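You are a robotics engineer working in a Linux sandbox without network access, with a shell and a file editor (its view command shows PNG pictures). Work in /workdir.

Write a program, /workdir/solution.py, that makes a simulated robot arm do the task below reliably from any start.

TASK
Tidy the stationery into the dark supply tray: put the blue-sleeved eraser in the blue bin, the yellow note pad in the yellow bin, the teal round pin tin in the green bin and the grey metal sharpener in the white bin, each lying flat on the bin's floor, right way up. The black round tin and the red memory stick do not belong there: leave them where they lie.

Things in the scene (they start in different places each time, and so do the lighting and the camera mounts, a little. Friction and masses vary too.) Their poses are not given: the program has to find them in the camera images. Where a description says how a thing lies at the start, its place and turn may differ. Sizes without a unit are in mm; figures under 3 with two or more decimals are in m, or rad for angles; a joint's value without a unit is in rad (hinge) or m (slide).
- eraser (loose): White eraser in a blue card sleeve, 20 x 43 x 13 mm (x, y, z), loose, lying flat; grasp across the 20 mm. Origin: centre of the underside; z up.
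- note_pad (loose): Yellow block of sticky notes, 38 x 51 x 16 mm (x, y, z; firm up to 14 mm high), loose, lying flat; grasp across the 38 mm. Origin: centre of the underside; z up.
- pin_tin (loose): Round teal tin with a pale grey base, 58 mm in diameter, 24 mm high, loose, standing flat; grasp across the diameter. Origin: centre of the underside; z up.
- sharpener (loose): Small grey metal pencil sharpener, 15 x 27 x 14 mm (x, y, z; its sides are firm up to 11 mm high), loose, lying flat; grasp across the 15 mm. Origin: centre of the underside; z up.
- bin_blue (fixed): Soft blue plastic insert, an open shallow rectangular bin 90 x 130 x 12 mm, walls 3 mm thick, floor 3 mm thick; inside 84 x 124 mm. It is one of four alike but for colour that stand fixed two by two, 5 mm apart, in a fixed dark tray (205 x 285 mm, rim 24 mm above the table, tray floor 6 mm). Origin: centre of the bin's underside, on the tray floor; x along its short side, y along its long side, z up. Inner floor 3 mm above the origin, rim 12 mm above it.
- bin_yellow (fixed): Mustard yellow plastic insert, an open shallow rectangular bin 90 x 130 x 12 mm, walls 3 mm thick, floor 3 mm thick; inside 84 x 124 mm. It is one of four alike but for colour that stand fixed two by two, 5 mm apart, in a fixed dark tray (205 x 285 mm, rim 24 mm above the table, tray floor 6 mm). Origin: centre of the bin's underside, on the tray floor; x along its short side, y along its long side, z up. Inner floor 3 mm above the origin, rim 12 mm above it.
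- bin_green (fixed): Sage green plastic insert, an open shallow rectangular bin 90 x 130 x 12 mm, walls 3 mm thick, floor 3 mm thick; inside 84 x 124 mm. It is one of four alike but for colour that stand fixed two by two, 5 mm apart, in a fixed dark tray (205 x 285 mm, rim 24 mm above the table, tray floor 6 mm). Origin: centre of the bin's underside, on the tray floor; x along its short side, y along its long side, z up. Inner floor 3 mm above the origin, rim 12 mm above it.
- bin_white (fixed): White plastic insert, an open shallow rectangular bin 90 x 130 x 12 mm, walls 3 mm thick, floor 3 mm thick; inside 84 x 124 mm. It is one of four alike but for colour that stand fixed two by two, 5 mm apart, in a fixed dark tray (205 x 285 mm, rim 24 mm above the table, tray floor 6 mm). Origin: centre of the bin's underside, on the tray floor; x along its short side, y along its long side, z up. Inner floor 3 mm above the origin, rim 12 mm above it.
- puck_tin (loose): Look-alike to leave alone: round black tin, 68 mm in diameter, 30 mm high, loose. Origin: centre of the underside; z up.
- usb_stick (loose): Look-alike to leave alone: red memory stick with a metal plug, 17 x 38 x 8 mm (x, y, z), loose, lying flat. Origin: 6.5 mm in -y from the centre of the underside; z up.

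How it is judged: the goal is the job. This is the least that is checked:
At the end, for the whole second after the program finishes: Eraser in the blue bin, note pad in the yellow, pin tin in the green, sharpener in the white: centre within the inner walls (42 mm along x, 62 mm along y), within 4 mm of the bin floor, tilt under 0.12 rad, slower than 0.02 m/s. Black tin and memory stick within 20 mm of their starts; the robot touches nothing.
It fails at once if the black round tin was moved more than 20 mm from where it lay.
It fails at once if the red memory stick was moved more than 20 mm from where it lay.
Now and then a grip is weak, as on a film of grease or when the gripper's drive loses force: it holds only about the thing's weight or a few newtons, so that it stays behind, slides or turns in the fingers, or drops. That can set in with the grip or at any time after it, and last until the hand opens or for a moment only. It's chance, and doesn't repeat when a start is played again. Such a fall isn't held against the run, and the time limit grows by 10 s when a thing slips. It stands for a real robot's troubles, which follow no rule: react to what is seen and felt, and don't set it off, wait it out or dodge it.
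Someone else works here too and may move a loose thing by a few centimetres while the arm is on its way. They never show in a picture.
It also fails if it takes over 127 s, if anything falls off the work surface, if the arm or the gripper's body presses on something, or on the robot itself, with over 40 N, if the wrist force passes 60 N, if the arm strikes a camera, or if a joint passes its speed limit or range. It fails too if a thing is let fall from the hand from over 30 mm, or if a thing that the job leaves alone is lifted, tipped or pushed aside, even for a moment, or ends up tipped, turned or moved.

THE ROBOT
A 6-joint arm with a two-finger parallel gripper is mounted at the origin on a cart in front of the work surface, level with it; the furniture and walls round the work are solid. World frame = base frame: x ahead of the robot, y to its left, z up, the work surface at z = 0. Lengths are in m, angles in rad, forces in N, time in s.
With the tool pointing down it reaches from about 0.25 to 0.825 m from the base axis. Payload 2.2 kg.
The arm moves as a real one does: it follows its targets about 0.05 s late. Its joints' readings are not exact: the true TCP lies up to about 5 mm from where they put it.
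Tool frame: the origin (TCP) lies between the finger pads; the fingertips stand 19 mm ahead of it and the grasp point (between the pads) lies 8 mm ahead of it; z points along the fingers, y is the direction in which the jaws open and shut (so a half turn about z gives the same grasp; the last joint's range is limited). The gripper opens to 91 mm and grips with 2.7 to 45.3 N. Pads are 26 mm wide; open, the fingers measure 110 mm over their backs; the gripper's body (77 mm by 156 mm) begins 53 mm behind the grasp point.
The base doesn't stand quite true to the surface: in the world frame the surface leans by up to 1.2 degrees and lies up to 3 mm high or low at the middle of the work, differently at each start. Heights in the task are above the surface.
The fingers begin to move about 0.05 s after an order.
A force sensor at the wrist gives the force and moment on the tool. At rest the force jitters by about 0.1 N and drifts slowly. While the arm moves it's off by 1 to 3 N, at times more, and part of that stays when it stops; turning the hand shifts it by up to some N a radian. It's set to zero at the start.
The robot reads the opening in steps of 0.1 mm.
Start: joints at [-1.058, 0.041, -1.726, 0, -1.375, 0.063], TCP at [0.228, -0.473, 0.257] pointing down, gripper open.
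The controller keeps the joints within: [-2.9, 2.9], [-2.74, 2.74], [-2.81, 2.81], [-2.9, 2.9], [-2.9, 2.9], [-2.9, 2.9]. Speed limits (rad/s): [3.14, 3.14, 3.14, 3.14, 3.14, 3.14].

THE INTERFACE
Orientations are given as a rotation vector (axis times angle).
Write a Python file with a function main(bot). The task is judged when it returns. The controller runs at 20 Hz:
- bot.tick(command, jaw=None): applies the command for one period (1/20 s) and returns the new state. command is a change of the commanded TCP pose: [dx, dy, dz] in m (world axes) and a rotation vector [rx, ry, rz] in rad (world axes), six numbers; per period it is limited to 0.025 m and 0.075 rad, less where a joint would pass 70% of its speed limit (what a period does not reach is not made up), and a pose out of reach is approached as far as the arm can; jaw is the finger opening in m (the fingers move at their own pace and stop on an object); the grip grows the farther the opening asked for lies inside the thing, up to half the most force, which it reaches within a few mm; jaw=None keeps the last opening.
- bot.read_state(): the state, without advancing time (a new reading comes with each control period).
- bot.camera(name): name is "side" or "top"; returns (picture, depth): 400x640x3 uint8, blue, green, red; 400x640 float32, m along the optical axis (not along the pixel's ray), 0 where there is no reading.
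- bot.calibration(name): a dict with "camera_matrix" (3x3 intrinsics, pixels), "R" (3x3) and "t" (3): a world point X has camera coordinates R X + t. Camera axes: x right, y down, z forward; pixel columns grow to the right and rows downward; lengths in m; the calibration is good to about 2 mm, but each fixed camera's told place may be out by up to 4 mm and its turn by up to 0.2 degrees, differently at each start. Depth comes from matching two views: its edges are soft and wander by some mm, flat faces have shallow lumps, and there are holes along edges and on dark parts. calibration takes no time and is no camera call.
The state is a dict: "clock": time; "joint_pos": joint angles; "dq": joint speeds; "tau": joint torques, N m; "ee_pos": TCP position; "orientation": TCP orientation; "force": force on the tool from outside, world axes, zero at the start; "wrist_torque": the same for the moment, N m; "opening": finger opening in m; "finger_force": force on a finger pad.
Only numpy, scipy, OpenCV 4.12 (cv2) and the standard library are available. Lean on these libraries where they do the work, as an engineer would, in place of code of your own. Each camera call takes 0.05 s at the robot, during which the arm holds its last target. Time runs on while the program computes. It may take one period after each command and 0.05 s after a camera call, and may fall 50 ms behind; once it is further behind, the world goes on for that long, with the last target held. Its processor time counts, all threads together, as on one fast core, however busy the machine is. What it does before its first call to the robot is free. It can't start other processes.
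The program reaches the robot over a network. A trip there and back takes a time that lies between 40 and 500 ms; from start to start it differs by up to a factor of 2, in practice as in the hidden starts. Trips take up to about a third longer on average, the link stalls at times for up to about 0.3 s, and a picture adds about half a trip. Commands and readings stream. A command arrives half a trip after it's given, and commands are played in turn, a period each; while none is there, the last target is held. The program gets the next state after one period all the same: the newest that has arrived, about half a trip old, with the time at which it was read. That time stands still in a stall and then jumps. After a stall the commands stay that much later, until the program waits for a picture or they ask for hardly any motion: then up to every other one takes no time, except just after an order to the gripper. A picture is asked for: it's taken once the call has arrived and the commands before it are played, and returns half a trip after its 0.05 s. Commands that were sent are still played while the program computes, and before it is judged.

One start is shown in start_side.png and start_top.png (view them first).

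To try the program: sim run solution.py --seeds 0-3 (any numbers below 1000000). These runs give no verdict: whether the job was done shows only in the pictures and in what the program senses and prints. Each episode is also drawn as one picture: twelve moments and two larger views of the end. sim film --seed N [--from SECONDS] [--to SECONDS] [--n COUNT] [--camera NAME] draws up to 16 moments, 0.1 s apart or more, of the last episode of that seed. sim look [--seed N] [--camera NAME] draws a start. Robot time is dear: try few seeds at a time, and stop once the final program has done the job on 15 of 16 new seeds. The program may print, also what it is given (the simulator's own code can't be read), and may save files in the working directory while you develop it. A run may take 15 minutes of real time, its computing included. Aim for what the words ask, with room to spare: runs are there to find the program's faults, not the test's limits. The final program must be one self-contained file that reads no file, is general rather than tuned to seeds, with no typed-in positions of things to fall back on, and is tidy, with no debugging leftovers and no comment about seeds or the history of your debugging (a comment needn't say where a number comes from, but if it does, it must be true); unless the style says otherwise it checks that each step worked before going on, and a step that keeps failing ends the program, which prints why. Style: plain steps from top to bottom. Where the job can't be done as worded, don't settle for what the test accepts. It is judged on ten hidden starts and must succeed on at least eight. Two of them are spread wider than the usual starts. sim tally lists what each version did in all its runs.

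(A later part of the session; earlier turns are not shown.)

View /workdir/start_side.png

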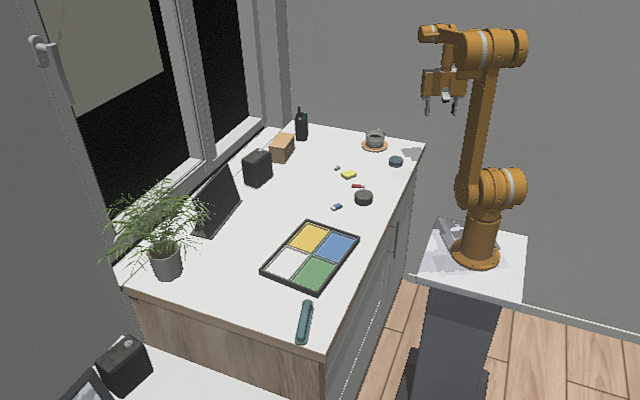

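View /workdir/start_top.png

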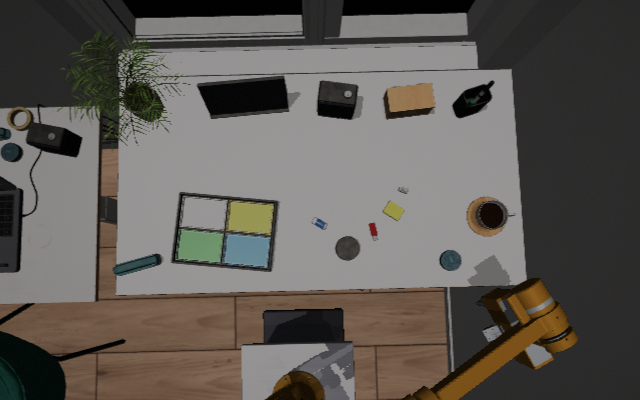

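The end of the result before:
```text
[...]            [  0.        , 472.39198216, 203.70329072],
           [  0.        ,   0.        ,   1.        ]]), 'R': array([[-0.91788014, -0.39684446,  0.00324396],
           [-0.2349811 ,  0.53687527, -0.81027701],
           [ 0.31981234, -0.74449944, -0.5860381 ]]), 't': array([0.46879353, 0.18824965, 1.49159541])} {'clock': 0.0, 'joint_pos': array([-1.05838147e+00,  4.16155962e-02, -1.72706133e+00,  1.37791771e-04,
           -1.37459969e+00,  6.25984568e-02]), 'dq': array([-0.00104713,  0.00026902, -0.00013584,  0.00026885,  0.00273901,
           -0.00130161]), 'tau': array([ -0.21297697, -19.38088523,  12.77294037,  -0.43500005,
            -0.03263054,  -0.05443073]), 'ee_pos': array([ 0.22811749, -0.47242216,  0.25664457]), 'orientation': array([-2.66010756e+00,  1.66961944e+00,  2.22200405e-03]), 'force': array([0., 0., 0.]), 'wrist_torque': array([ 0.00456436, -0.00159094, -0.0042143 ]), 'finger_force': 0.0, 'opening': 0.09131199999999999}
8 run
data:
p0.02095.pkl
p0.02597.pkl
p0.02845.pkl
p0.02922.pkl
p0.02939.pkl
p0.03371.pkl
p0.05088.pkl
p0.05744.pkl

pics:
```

```bash
cd /workdir/data; i=0; for f in 0.02597 0.03371 0.02095 0.02845 0.02922 0.02939 0.05744 0.05088; do mv p$f.pkl s$i.pkl; i=$((i+1)); done; cd ..
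cat > v.py <<'E'
import pickle,cv2,numpy as np
D=[pickle.load(open(f'data/s{i}.pkl','rb')) for i in range(8)]
ims=[d['top'][0][0] for d in D]
cv2.imwrite('a.png',np.vstack([np.hstack(ims[i:i+2]) for i in range(0,8,2)]))
d=D[0]
im,z=d['top'][0]
c=d['topc'];K=c['camera_matrix']
v,u=np.mgrid[:400,:640]
def H(z):
    P=(np.stack([(u-K[0,2])/K[0,0]*z,(v-K[1,2])/K[1,1]*z,z],-1)-c['t'])@c['R']
    h=cv2.applyColorMap(np.clip((P[...,2]+.015)/.05*255,0,255).astype('u1'),cv2.COLORMAP_TURBO);h[z==0]=0;return h
s=np.s_[150:300,140:520]
cv2.imwrite('b.png',cv2.resize(np.vstack([im[s],H(z)[s],H(np.median([x[1] for x in d['top']],0))[s]]),None,fx=4,fy=4,interpolation=0))
print(np.std([x[0] for x in d['top']],0)[s].mean(),np.median(np.std([x[1] for x in d['top']],0)[s]))
E
python3 v.py
```

View /workdir/a.png

View /workdir/b.png

```text
0.4826783808521498 0.0023858913
```

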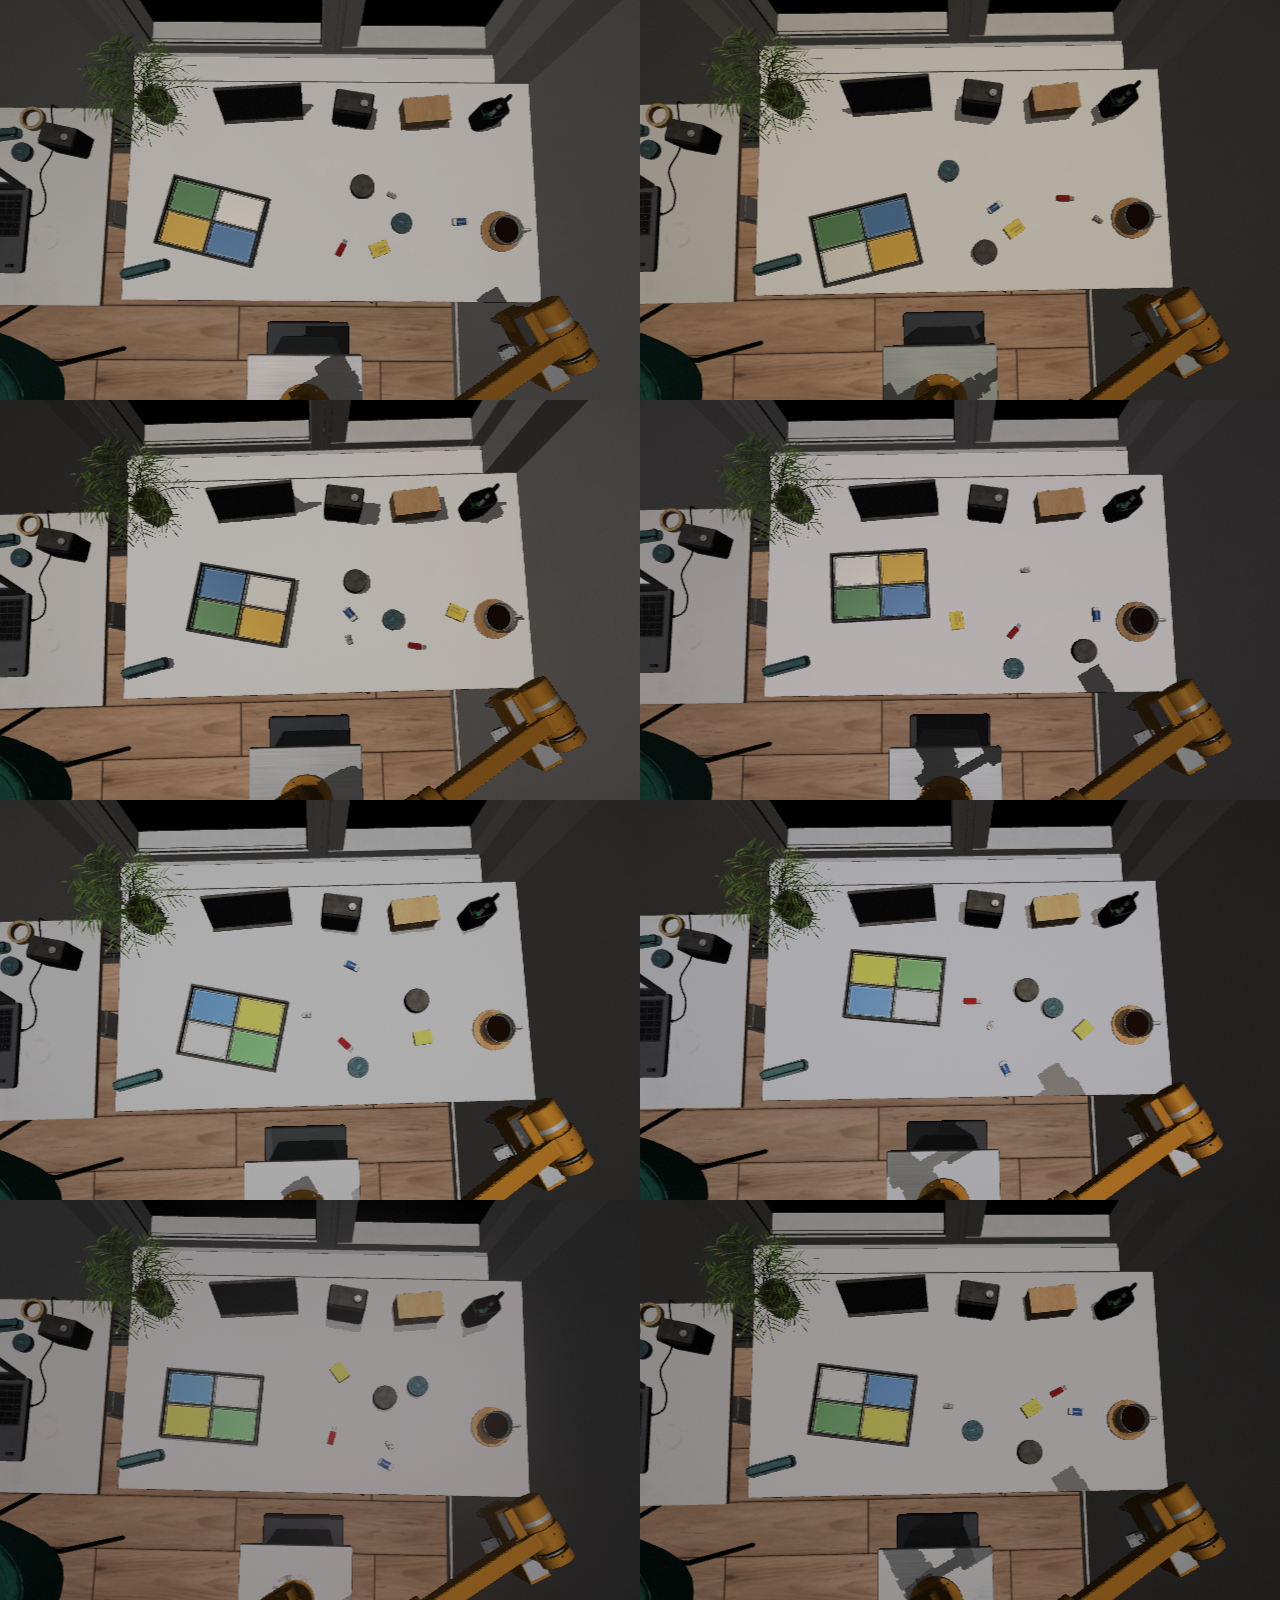

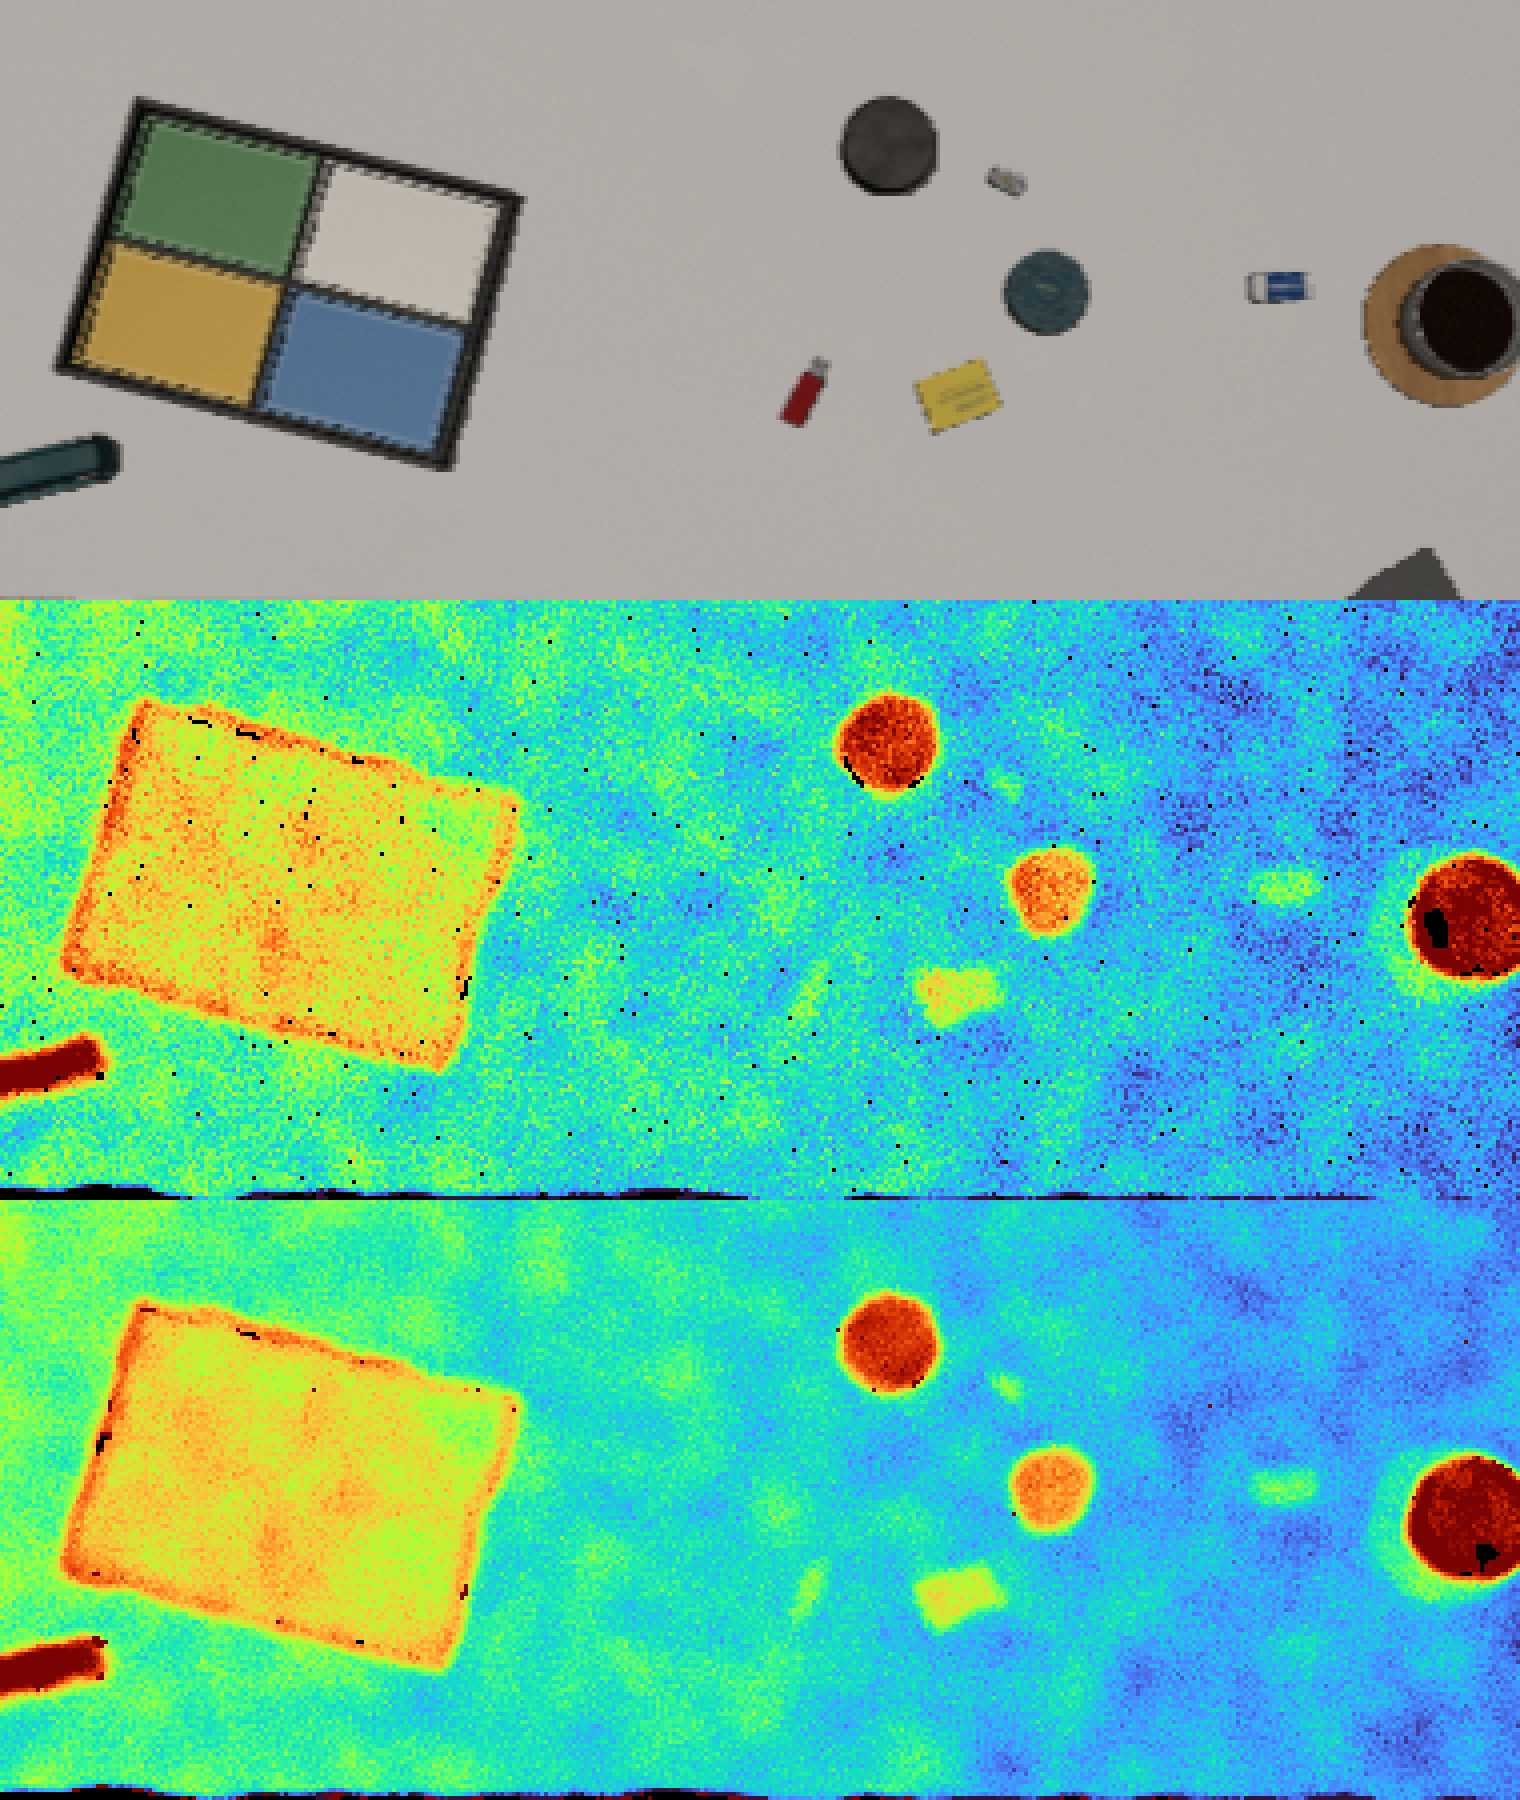

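```bash
cd /workdir; cat > v.py <<'E'
import pickle,cv2,numpy as np
D=[pickle.load(open(f'data/s{i}.pkl','rb')) for i in range(8)]
sh=[(391,195),(457,219),(349,239),(385,170),(307,215),(350,225),(389,245),(308,206)]
er=[(460,222),(354,207),(350,214),(456,214),(352,166),(365,268),(385,264),(435,212)]
pd=[(380,249),(374,229),(457,212),(317,220),(422,237),(443,229),(340,172),(391,208)]
us=[(341,248),(425,198),(417,246),(374,231),(346,244),(331,201),(332,237),(418,191)]
rows=[]
for L in (sh,er,pd,us):
  r=[];r2=[]
  for d,(u,v) in zip(D,L):
    im=np.mean([x[0] for x in d['top']],0).astype('u1')
    r.append(cv2.resize(im[v-13:v+13,u-13:u+13],None,fx=9,fy=9,interpolation=0))
    c=d['topc'];C=-c['R'].T@c['t'];ray=c['R'].T@np.linalg.solve(c['camera_matrix'],[u,v,1]);P=C+ray*(0.007-C[2])/ray[2]
    c=d['sidec'];q=c['camera_matrix']@(c['R']@P+c['t']);a,b=(q[:2]/q[2]).round().astype(int)
    r2.append(cv2.resize(d['side'][0][0][b-13:b+13,a-13:a+13],None,fx=9,fy=9,interpolation=0))
    print(P.round(3),end='')
  print(C,-c['R'].T@c['t'])
  rows+=[np.hstack(r),np.hstack(r2)]
cv2.imwrite('a.png',np.vstack(rows[:7]))
E
python3 v.py
```

View /workdir/a.png

```text
[ 0.604 -0.247  0.007][ 0.494 -0.454  0.007][ 0.454 -0.136  0.007][ 0.656 -0.246  0.007][ 0.552 -0.026  0.007][ 0.504 -0.144  0.007][ 0.441 -0.266  0.007][ 0.548 -0.043  0.007][ 0.36027926 -0.04462673  1.33484729] [-0.00249924  1.19546348  1.02514535]
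[ 0.526 -0.443  0.007][ 0.534 -0.159  0.007][ 0.528 -0.142  0.007][ 0.523 -0.447  0.007][ 0.692 -0.162  0.007][ 0.378 -0.183  0.007][ 0.386 -0.254  0.007][ 0.525 -0.407  0.007][ 0.36027926 -0.04462673  1.33484729] [-0.00249924  1.19546348  1.02514535]
[ 0.448 -0.213  0.007][ 0.47  -0.214  0.007][ 0.524 -0.453  0.007][ 0.511 -0.043  0.007][ 0.478 -0.354  0.007][ 0.487 -0.414  0.007][ 0.654 -0.12   0.007][ 0.539 -0.281  0.007][ 0.36027926 -0.04462673  1.33484729] [-0.00249924  1.19546348  1.02514535]
[ 0.45  -0.101  0.007][ 0.557 -0.364  0.007][ 0.428 -0.331  0.007][ 0.476 -0.208  0.007][ 0.465 -0.135  0.007][ 0.576 -0.09   0.007][ 0.46  -0.099  0.007][ 0.587 -0.361  0.007][ 0.36027926 -0.04462673  1.33484729] [-0.00249924  1.19546348  1.02514535]
```

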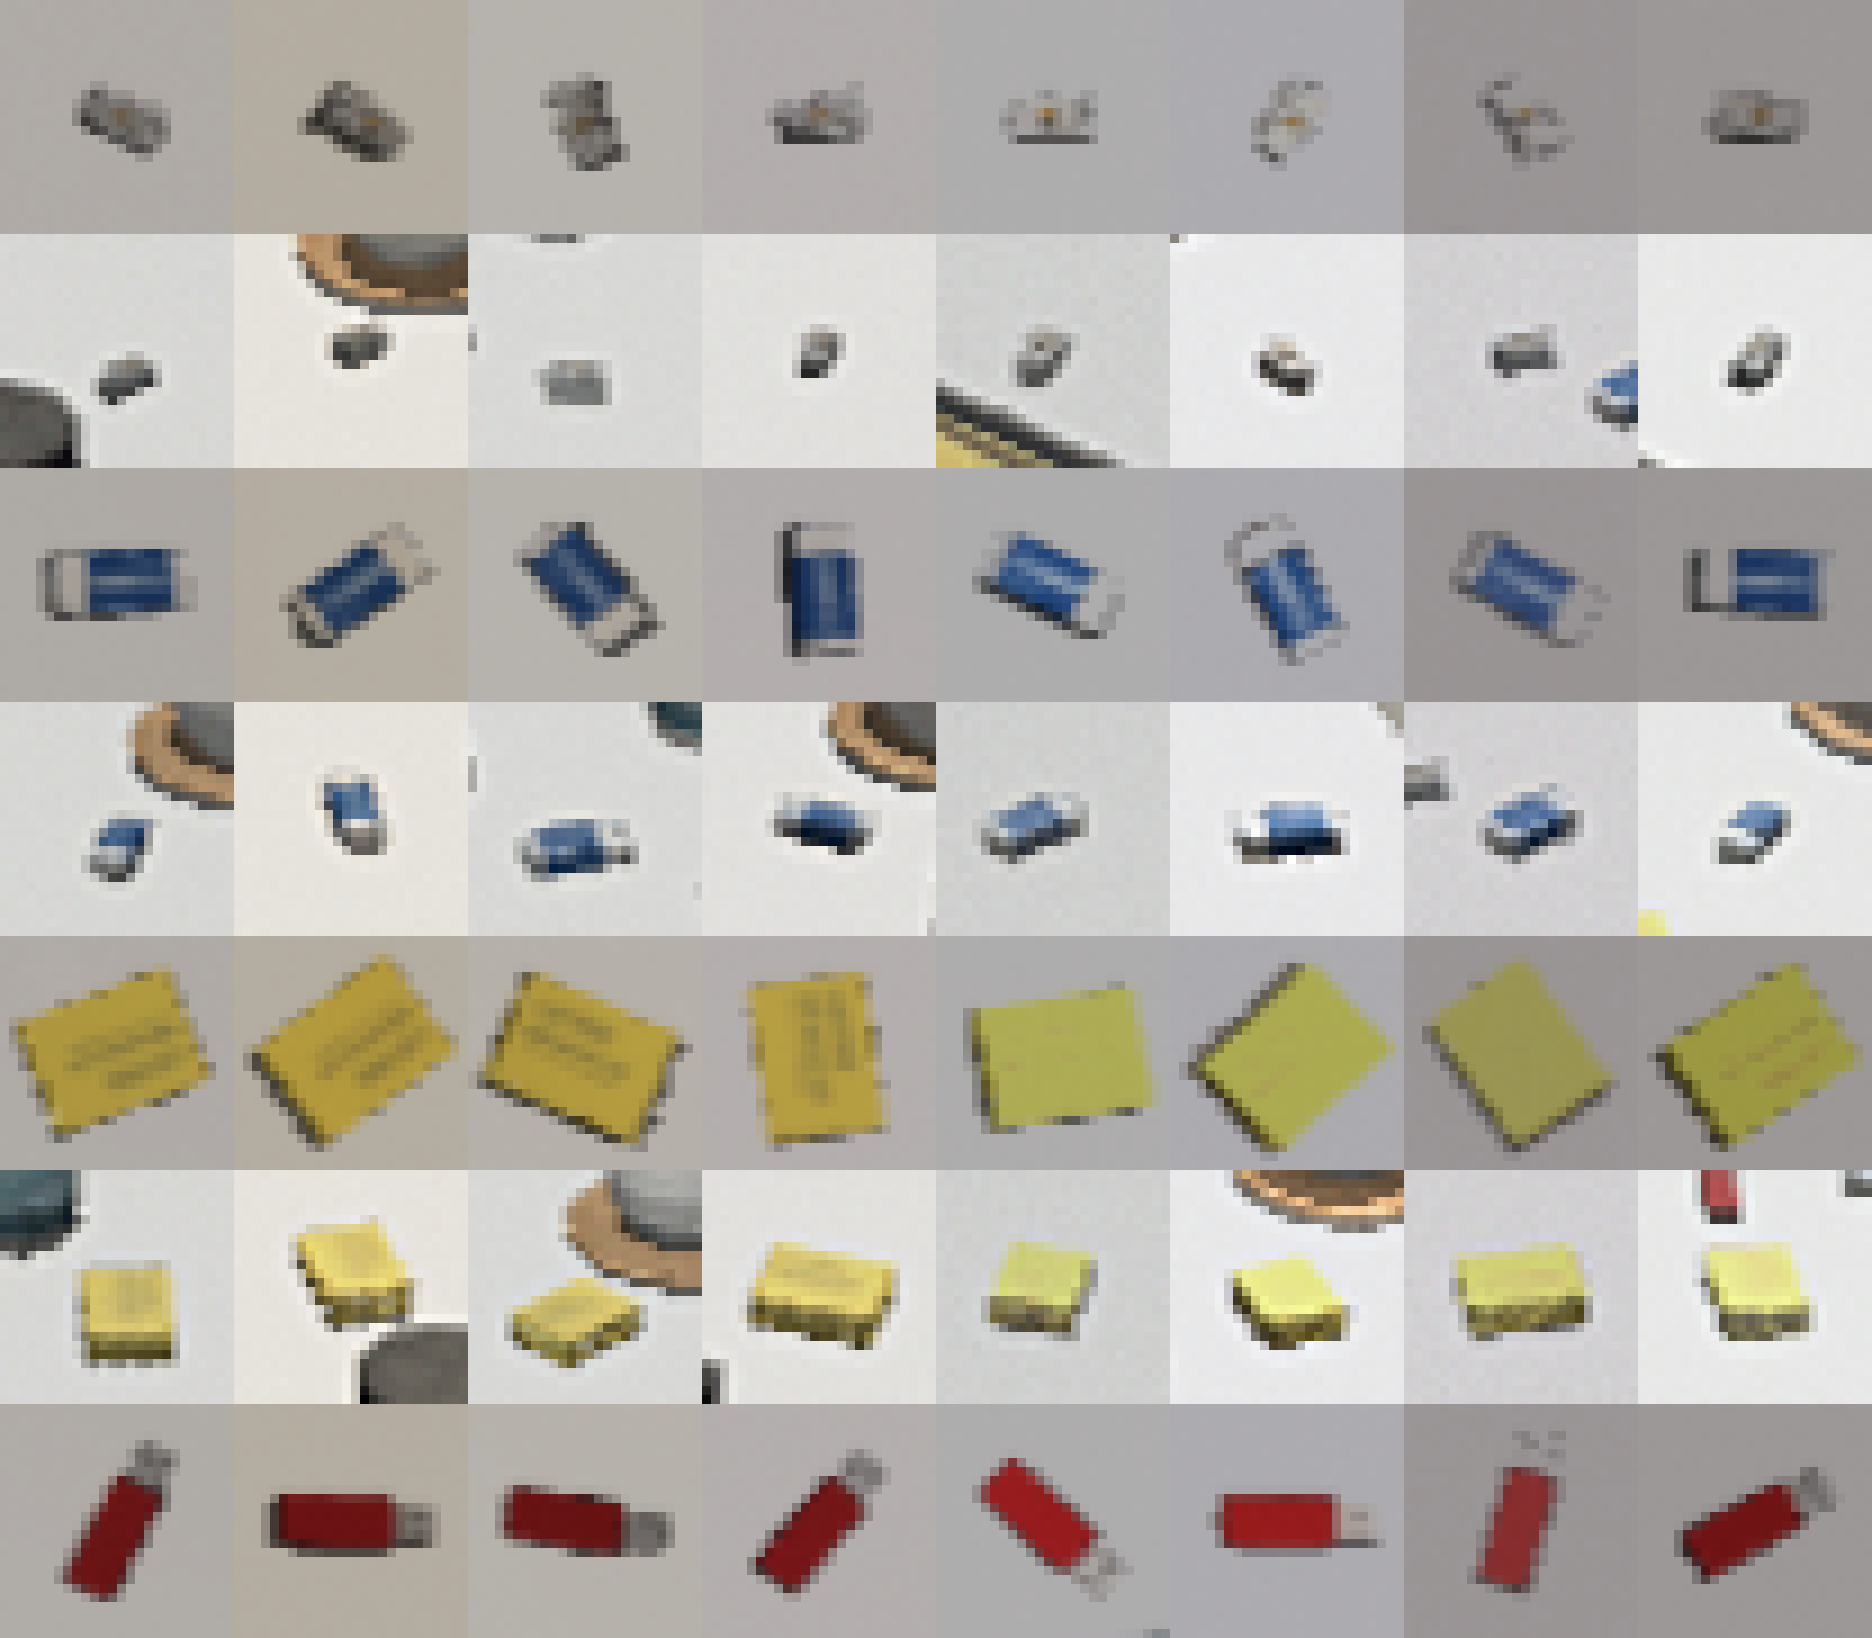

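```bash
cd /workdir; cat > probe2.py <<'E'
import numpy as np, pickle
from scipy.spatial.transform import Rotation as Ro
def main(bot):
    s=bot.read_state(); P=[s['ee_pos'].copy(),Ro.from_rotvec(s['orientation'])]
    log=[];pics=[]
    def tick(d,r=(0,0,0),jaw=None):
        P[0]=P[0]+d;P[1]=Ro.from_rotvec(r)*P[1]
        s=bot.tick(np.r_[d,r],jaw);log.append((P[0].copy(),s));return s
    def go(p,yaw,v=.4,jaw=None):
        d=np.array(p)-P[0];r=(Ro.from_euler('xz',[np.pi,yaw])*P[1].inv()).as_rotvec()
        n=int(max(np.linalg.norm(d)/v,np.linalg.norm(r)/1.2)*1.57*20)+6
        for w in np.diff(.5-.5*np.cos(np.linspace(0,np.pi,n+1))): tick(d*w,r*w,jaw)
        for i in range(10):
            s=tick(np.zeros(3))
            if i%3==0: print(i,((s['ee_pos']-P[0])*1e3).round(2),s['force'].round(1),end=' | ')
        print(s['clock'],s['joint_pos'].round(2))
    def snap(): pics.append((bot.camera('top'),bot.camera('side')))
    snap()
    go([.45,-.2,.15],0);snap()
    go([.504,-.144,.07],1.0,jaw=.045);snap()
    go([.64,-.12,.045],0);snap()
    f0=bot.read_state()['force']
    for i in range(200):
        s=tick(np.array([0,0,-.0003]))
        if s['force'][2]-f0[2]>4:break
    for i in range(8):tick(np.zeros(3))
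    for p,s in log[-22:]:print(s['clock'],(p[2]*1e3).round(2),(s['ee_pos']*1e3).round(2),(s['force']-f0).round(2))
    snap()
    go([.64,-.12,.1],0)
    go([.5,.2,.1],0);snap()
    for i in range(16):
        s=tick(np.zeros(3),jaw=0);print(s['opening'],s['finger_force'],end='; ')
    go([.2,.25,.15],0);snap()
    go([.28,.1,.12],0);snap()
    pickle.dump((log,pics),open('/workdir/data/m.pkl','wb'))
E
sim run probe2.py --seeds 5
cat > v.py <<'E'
import pickle,cv2,numpy as np
log,pics=pickle.load(open('data/m.pkl','rb'))
cv2.imwrite('a.png',np.vstack([np.hstack([p[0][0],p[1][0]]) for p in [pics[i] for i in (1,2,5,6,7)]]))
print([p[0][0][140:160,250:300].mean((0,1)).round(1) for p in pics])
cv2.imwrite('b.png',cv2.resize(np.hstack([pics[i][1][0][100:260,250:420] for i in (2,4)]),None,fx=5,fy=5,interpolation=cv2.INTER_CUBIC))
d=pickle.load(open('data/s3.pkl','rb'))
c=d['topc'];K=c['camera_matrix']
v,u=np.mgrid[:400,:640]
z=np.median([x[1] for x in d['top']],0)
P=(np.stack([(u-K[0,2])/K[0,0]*z,(v-K[1,2])/K[1,1]*z,z],-1)-c['t'])@c['R']
print((P[221,468:526:2]*1e3).round().T)
E
python3 v.py
```

View /workdir/a.png

View /workdir/b.png

```text
seed 5: ran (22.56 s)
  peaks (forces smoothed over 0.04 s; joint_speed as a share of its limit): {'wrist_N': 7.13, 'joint_speed': 0.34}
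  printed:
    0 [-2.86  0.41 -0.47] [-0.3 -0.9  0.7] | 3 [-0.71  0.39  0.31] [-1.  -1.7 -0.3] | 6 [-0.11  0.17  0.74] [-1.4 -1.7 -0.1] | 9 [0.12 0.08 0.78] [-1.2 -1.7  0. ] | 2.475 [-0.35  0.04 -1.94  0.   -1.16 -0.35]
    0 [-1.07 -2.62  1.61] [ 0.4 -3.7  0.7] | 3 [-0.14 -1.2   0.64] [-0.5 -3.3  0.4] | 6 [-0.03 -0.82  0.64] [-0.2 -3.4  0.2] | 9 [ 0.05 -0.56  0.64] [-0.2 -3.5  0.2] | 4.8333 [-0.22  0.22 -1.92  0.   -1.   -1.22]
    0 [1.72 0.08 1.11] [-0.7 -2.6  0.2] | 3 [1.19 0.21 0.95] [-1.1 -1.8 -0.3] | 6 [0.85 0.26 0.95] [-1.1 -1.9 -0.1] | 9 [0.67 0.28 0.95] [-1.2 -1.7  0. ] | 7.2 [-0.14  0.54 -1.55  0.   -1.05 -0.14]
    11.6583 19.8 [ 640.17 -120.17   21.23] [0.15 0.54 0.49]
    11.7083 19.5 [ 640.17 -120.16   20.93] [0.16 0.29 0.45]
    11.7583 19.2 [ 640.17 -120.17   20.63] [-0.23  0.22  0.1 ]
    11.8083 18.9 [ 640.17 -120.17   20.33] [-0.39  0.15  0.11]
    11.8583 18.6 [ 640.17 -120.17   20.03] [-0.31 -0.01  0.34]
    11.9083 18.3 [ 640.17 -120.17   19.72] [-0.07 -0.01  0.19]
    11.9583 18.0 [ 640.17 -120.16   19.43] [-0.17  0.41  0.17]
    12.0083 17.7 [ 640.17 -120.17   19.12] [0.07 0.47 0.29]
    12.0583 17.4 [ 640.17 -120.17   18.83] [0.13 0.67 0.12]
    12.1083 17.1 [ 640.17 -120.17   18.52] [0.48 0.43 0.36]
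    12.1583 16.8 [ 640.17 -120.17   18.23] [0.1  0.17 0.42]
    12.2083 16.5 [ 640.16 -120.18   17.93] [0.32 0.34 0.51]
    12.2583 16.2 [ 640.17 -120.31   17.7 ] [-0.25  1.09  2.92]
    12.3083 15.9 [ 640.17 -120.31   17.68] [-0.83  0.75  4.35]
    12.3583 15.9 [ 640.17 -120.31   17.67] [-1.15  0.9   5.31]
    12.4083 15.9 [ 640.17 -120.31   17.66] [-1.47  0.98  7.22]
    12.4583 15.9 [ 640.17 -120.31   17.66] [-1.45  1.03  7.11]
    12.5083 15.9 [ 640.17 -120.32   17.66] [-1.6   0.98  7.1 ]
    12.5583 15.9 [ 640.17 -120.31   17.66] [-1.48  1.04  7.02]
    12.6083 15.9 [ 640.17 -120.31   17.66] [-1.44  1.09  7.02]
    12.6583 15.9 [ 640.17 -120.31   17.66] [-1.5   0.97  7.22]
    12.7083 15.9 [ 640.17 -120.31   17.66] [-1.63  0.98  7.03]
    0 [-2.54  0.02 -5.31] [-1.7 -1.   0.3] | 3 [-1.08 -0.17 -0.98] [-1.2 -1.9 -0.2] | 6 [-0.71 -0.22 -0.46] [-1.  -1.8 -0. ] | 9 [-0.23 -0.29  0.08] [-1.2 -2.  -0.1] | 14.0667 [-0.14  0.47 -1.52 -0.   -1.14 -0.14]
    0 [ 0.67 -0.76  1.89] [-1.5 -1.3 -0.6] | 3 [0.17 0.1  1.59] [-1.3 -1.7 -0. ] | 6 [0.14 0.09 1.48] [-1.2 -1.6  0.1] | 9 [0.12 0.08 1.41] [-1.1 -1.6 -0.1] | 16.2167 [ 0.44  0.21 -1.86 -0.   -1.07  0.44]
    0.045031999999999996 0.0; 0.045031999999999996 0.0; 0.04264 0.0; 0.038168 0.0; 0.032968 0.0; 0.027559999999999998 0.0; 0.022047999999999998 0.0; 0.016536 0.0; 0.011023999999999999 0.0; 0.005408 0.0; 0.001872 0.0; 0.000624 0.0; 0.000416 0.0; 0.000416 0.0; 0.000416 0.0; 0.000416 0.0; 0 [1.71 0.01 0.03] [-1.6 -1.4  0.5] | 3 [ 0.23 -0.15  0.38] [-1.  -1.7 -0.1] | 6 [ 0.03 -0.45  0.38] [-1.  -1.8 -0.1] | 9 [-0.06 -0.6   0.38] [-1.2 -1.7  0.4] | 19.275 [ 1.   -0.45 -2.36 -0.   -1.24  1.  ]
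    0 [-0.93  0.2   2.87] [-0.9 -2.6  0. ] | 3 [ 0.3  -0.66  2.16] [-1. -2. -0.] | 6 [ 0.6  -0.52  1.89] [-1.1 -1.9  0.3] | 9 [ 0.48 -0.58  1.39] [-0.7 -2.1  0.6] | 20.9833 [ 0.45 -0.5  -2.44 -0.   -1.19  0.45]
seed 5 drawn, picture: /workdir/pics/film_9_5.png
1 run
[array([141.4, 142.1, 142.6]), array([144. , 144.8, 145.3]), array([143.6, 144.4, 144.9]), array([139.2, 144.1, 147.8]), array([142.1, 145.4, 147.9]), array([144.9, 145.8, 146.3]), array([141. , 141.8, 142.3]), array([141.8, 142.6, 143.1])]
[[ 504.  503.  503.  503.  503.  502.  502.  502.  502.  500.  497.  497.
   498.  498.  498.  421.  498.  497.  497.  497.  497.  497.  497.  497.
   496.  497.  499.  499.  499.]
 [-486. -490. -496. -502. -508. -512. -517. -523. -528. -528. -527. -533.
  -541. -548. -552. -303. -564. -569. -575. -580. -586. -592. -598. -602.
  -606. -614. -627. -634. -642.]
 [  -9.   -5.   -6.   -5.   -6.   -0.    1.    2.    3.   19.   38.   37.
    31.   28.   31.  693.   29.   32.   31.   33.   31.   30.   29.   34.
    39.   33.   16.   13.    7.]]
```

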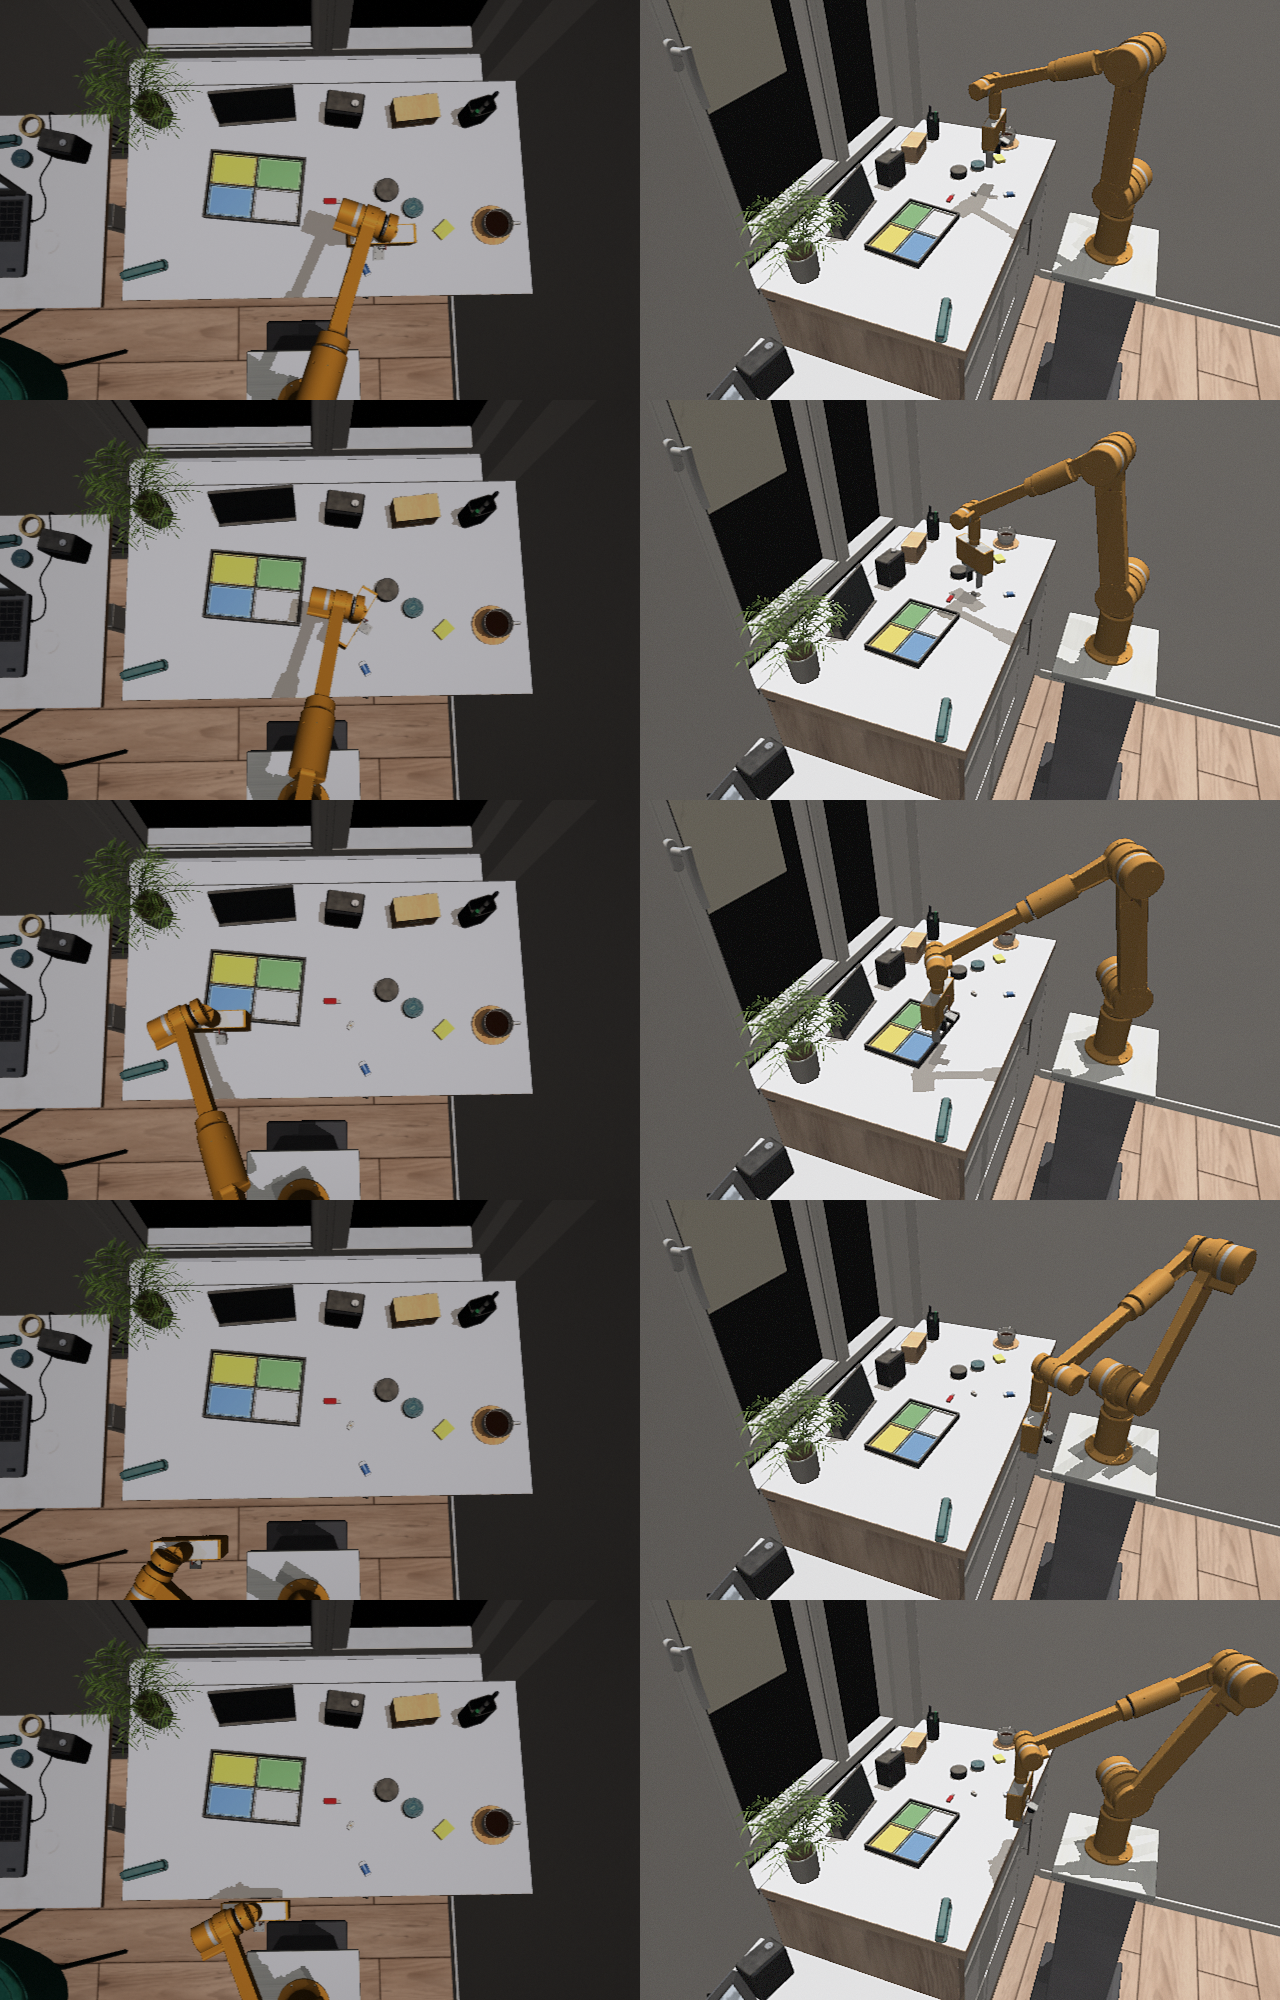

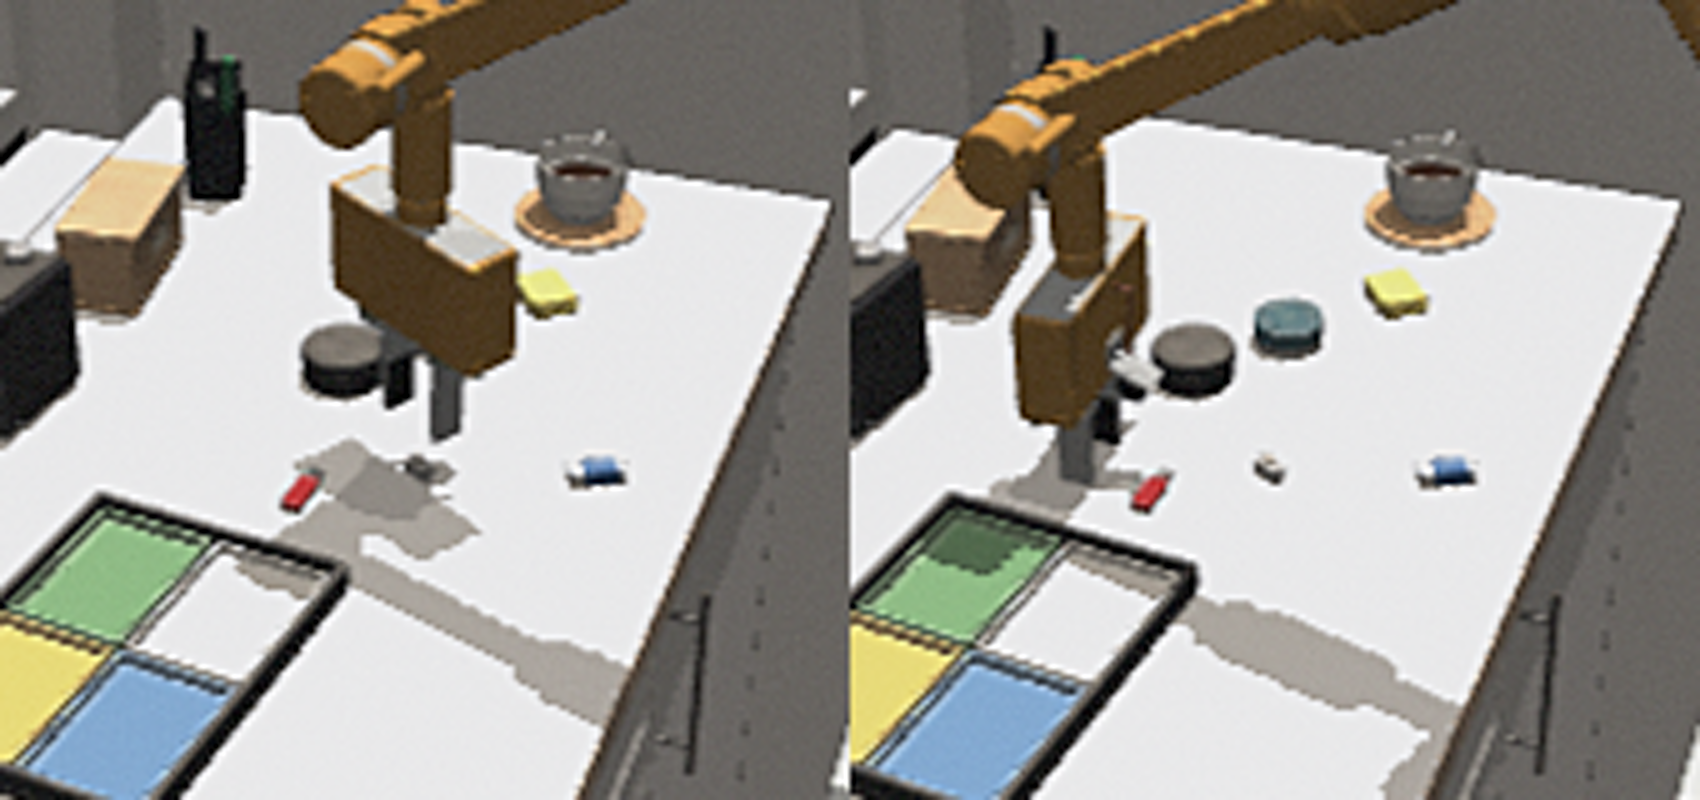

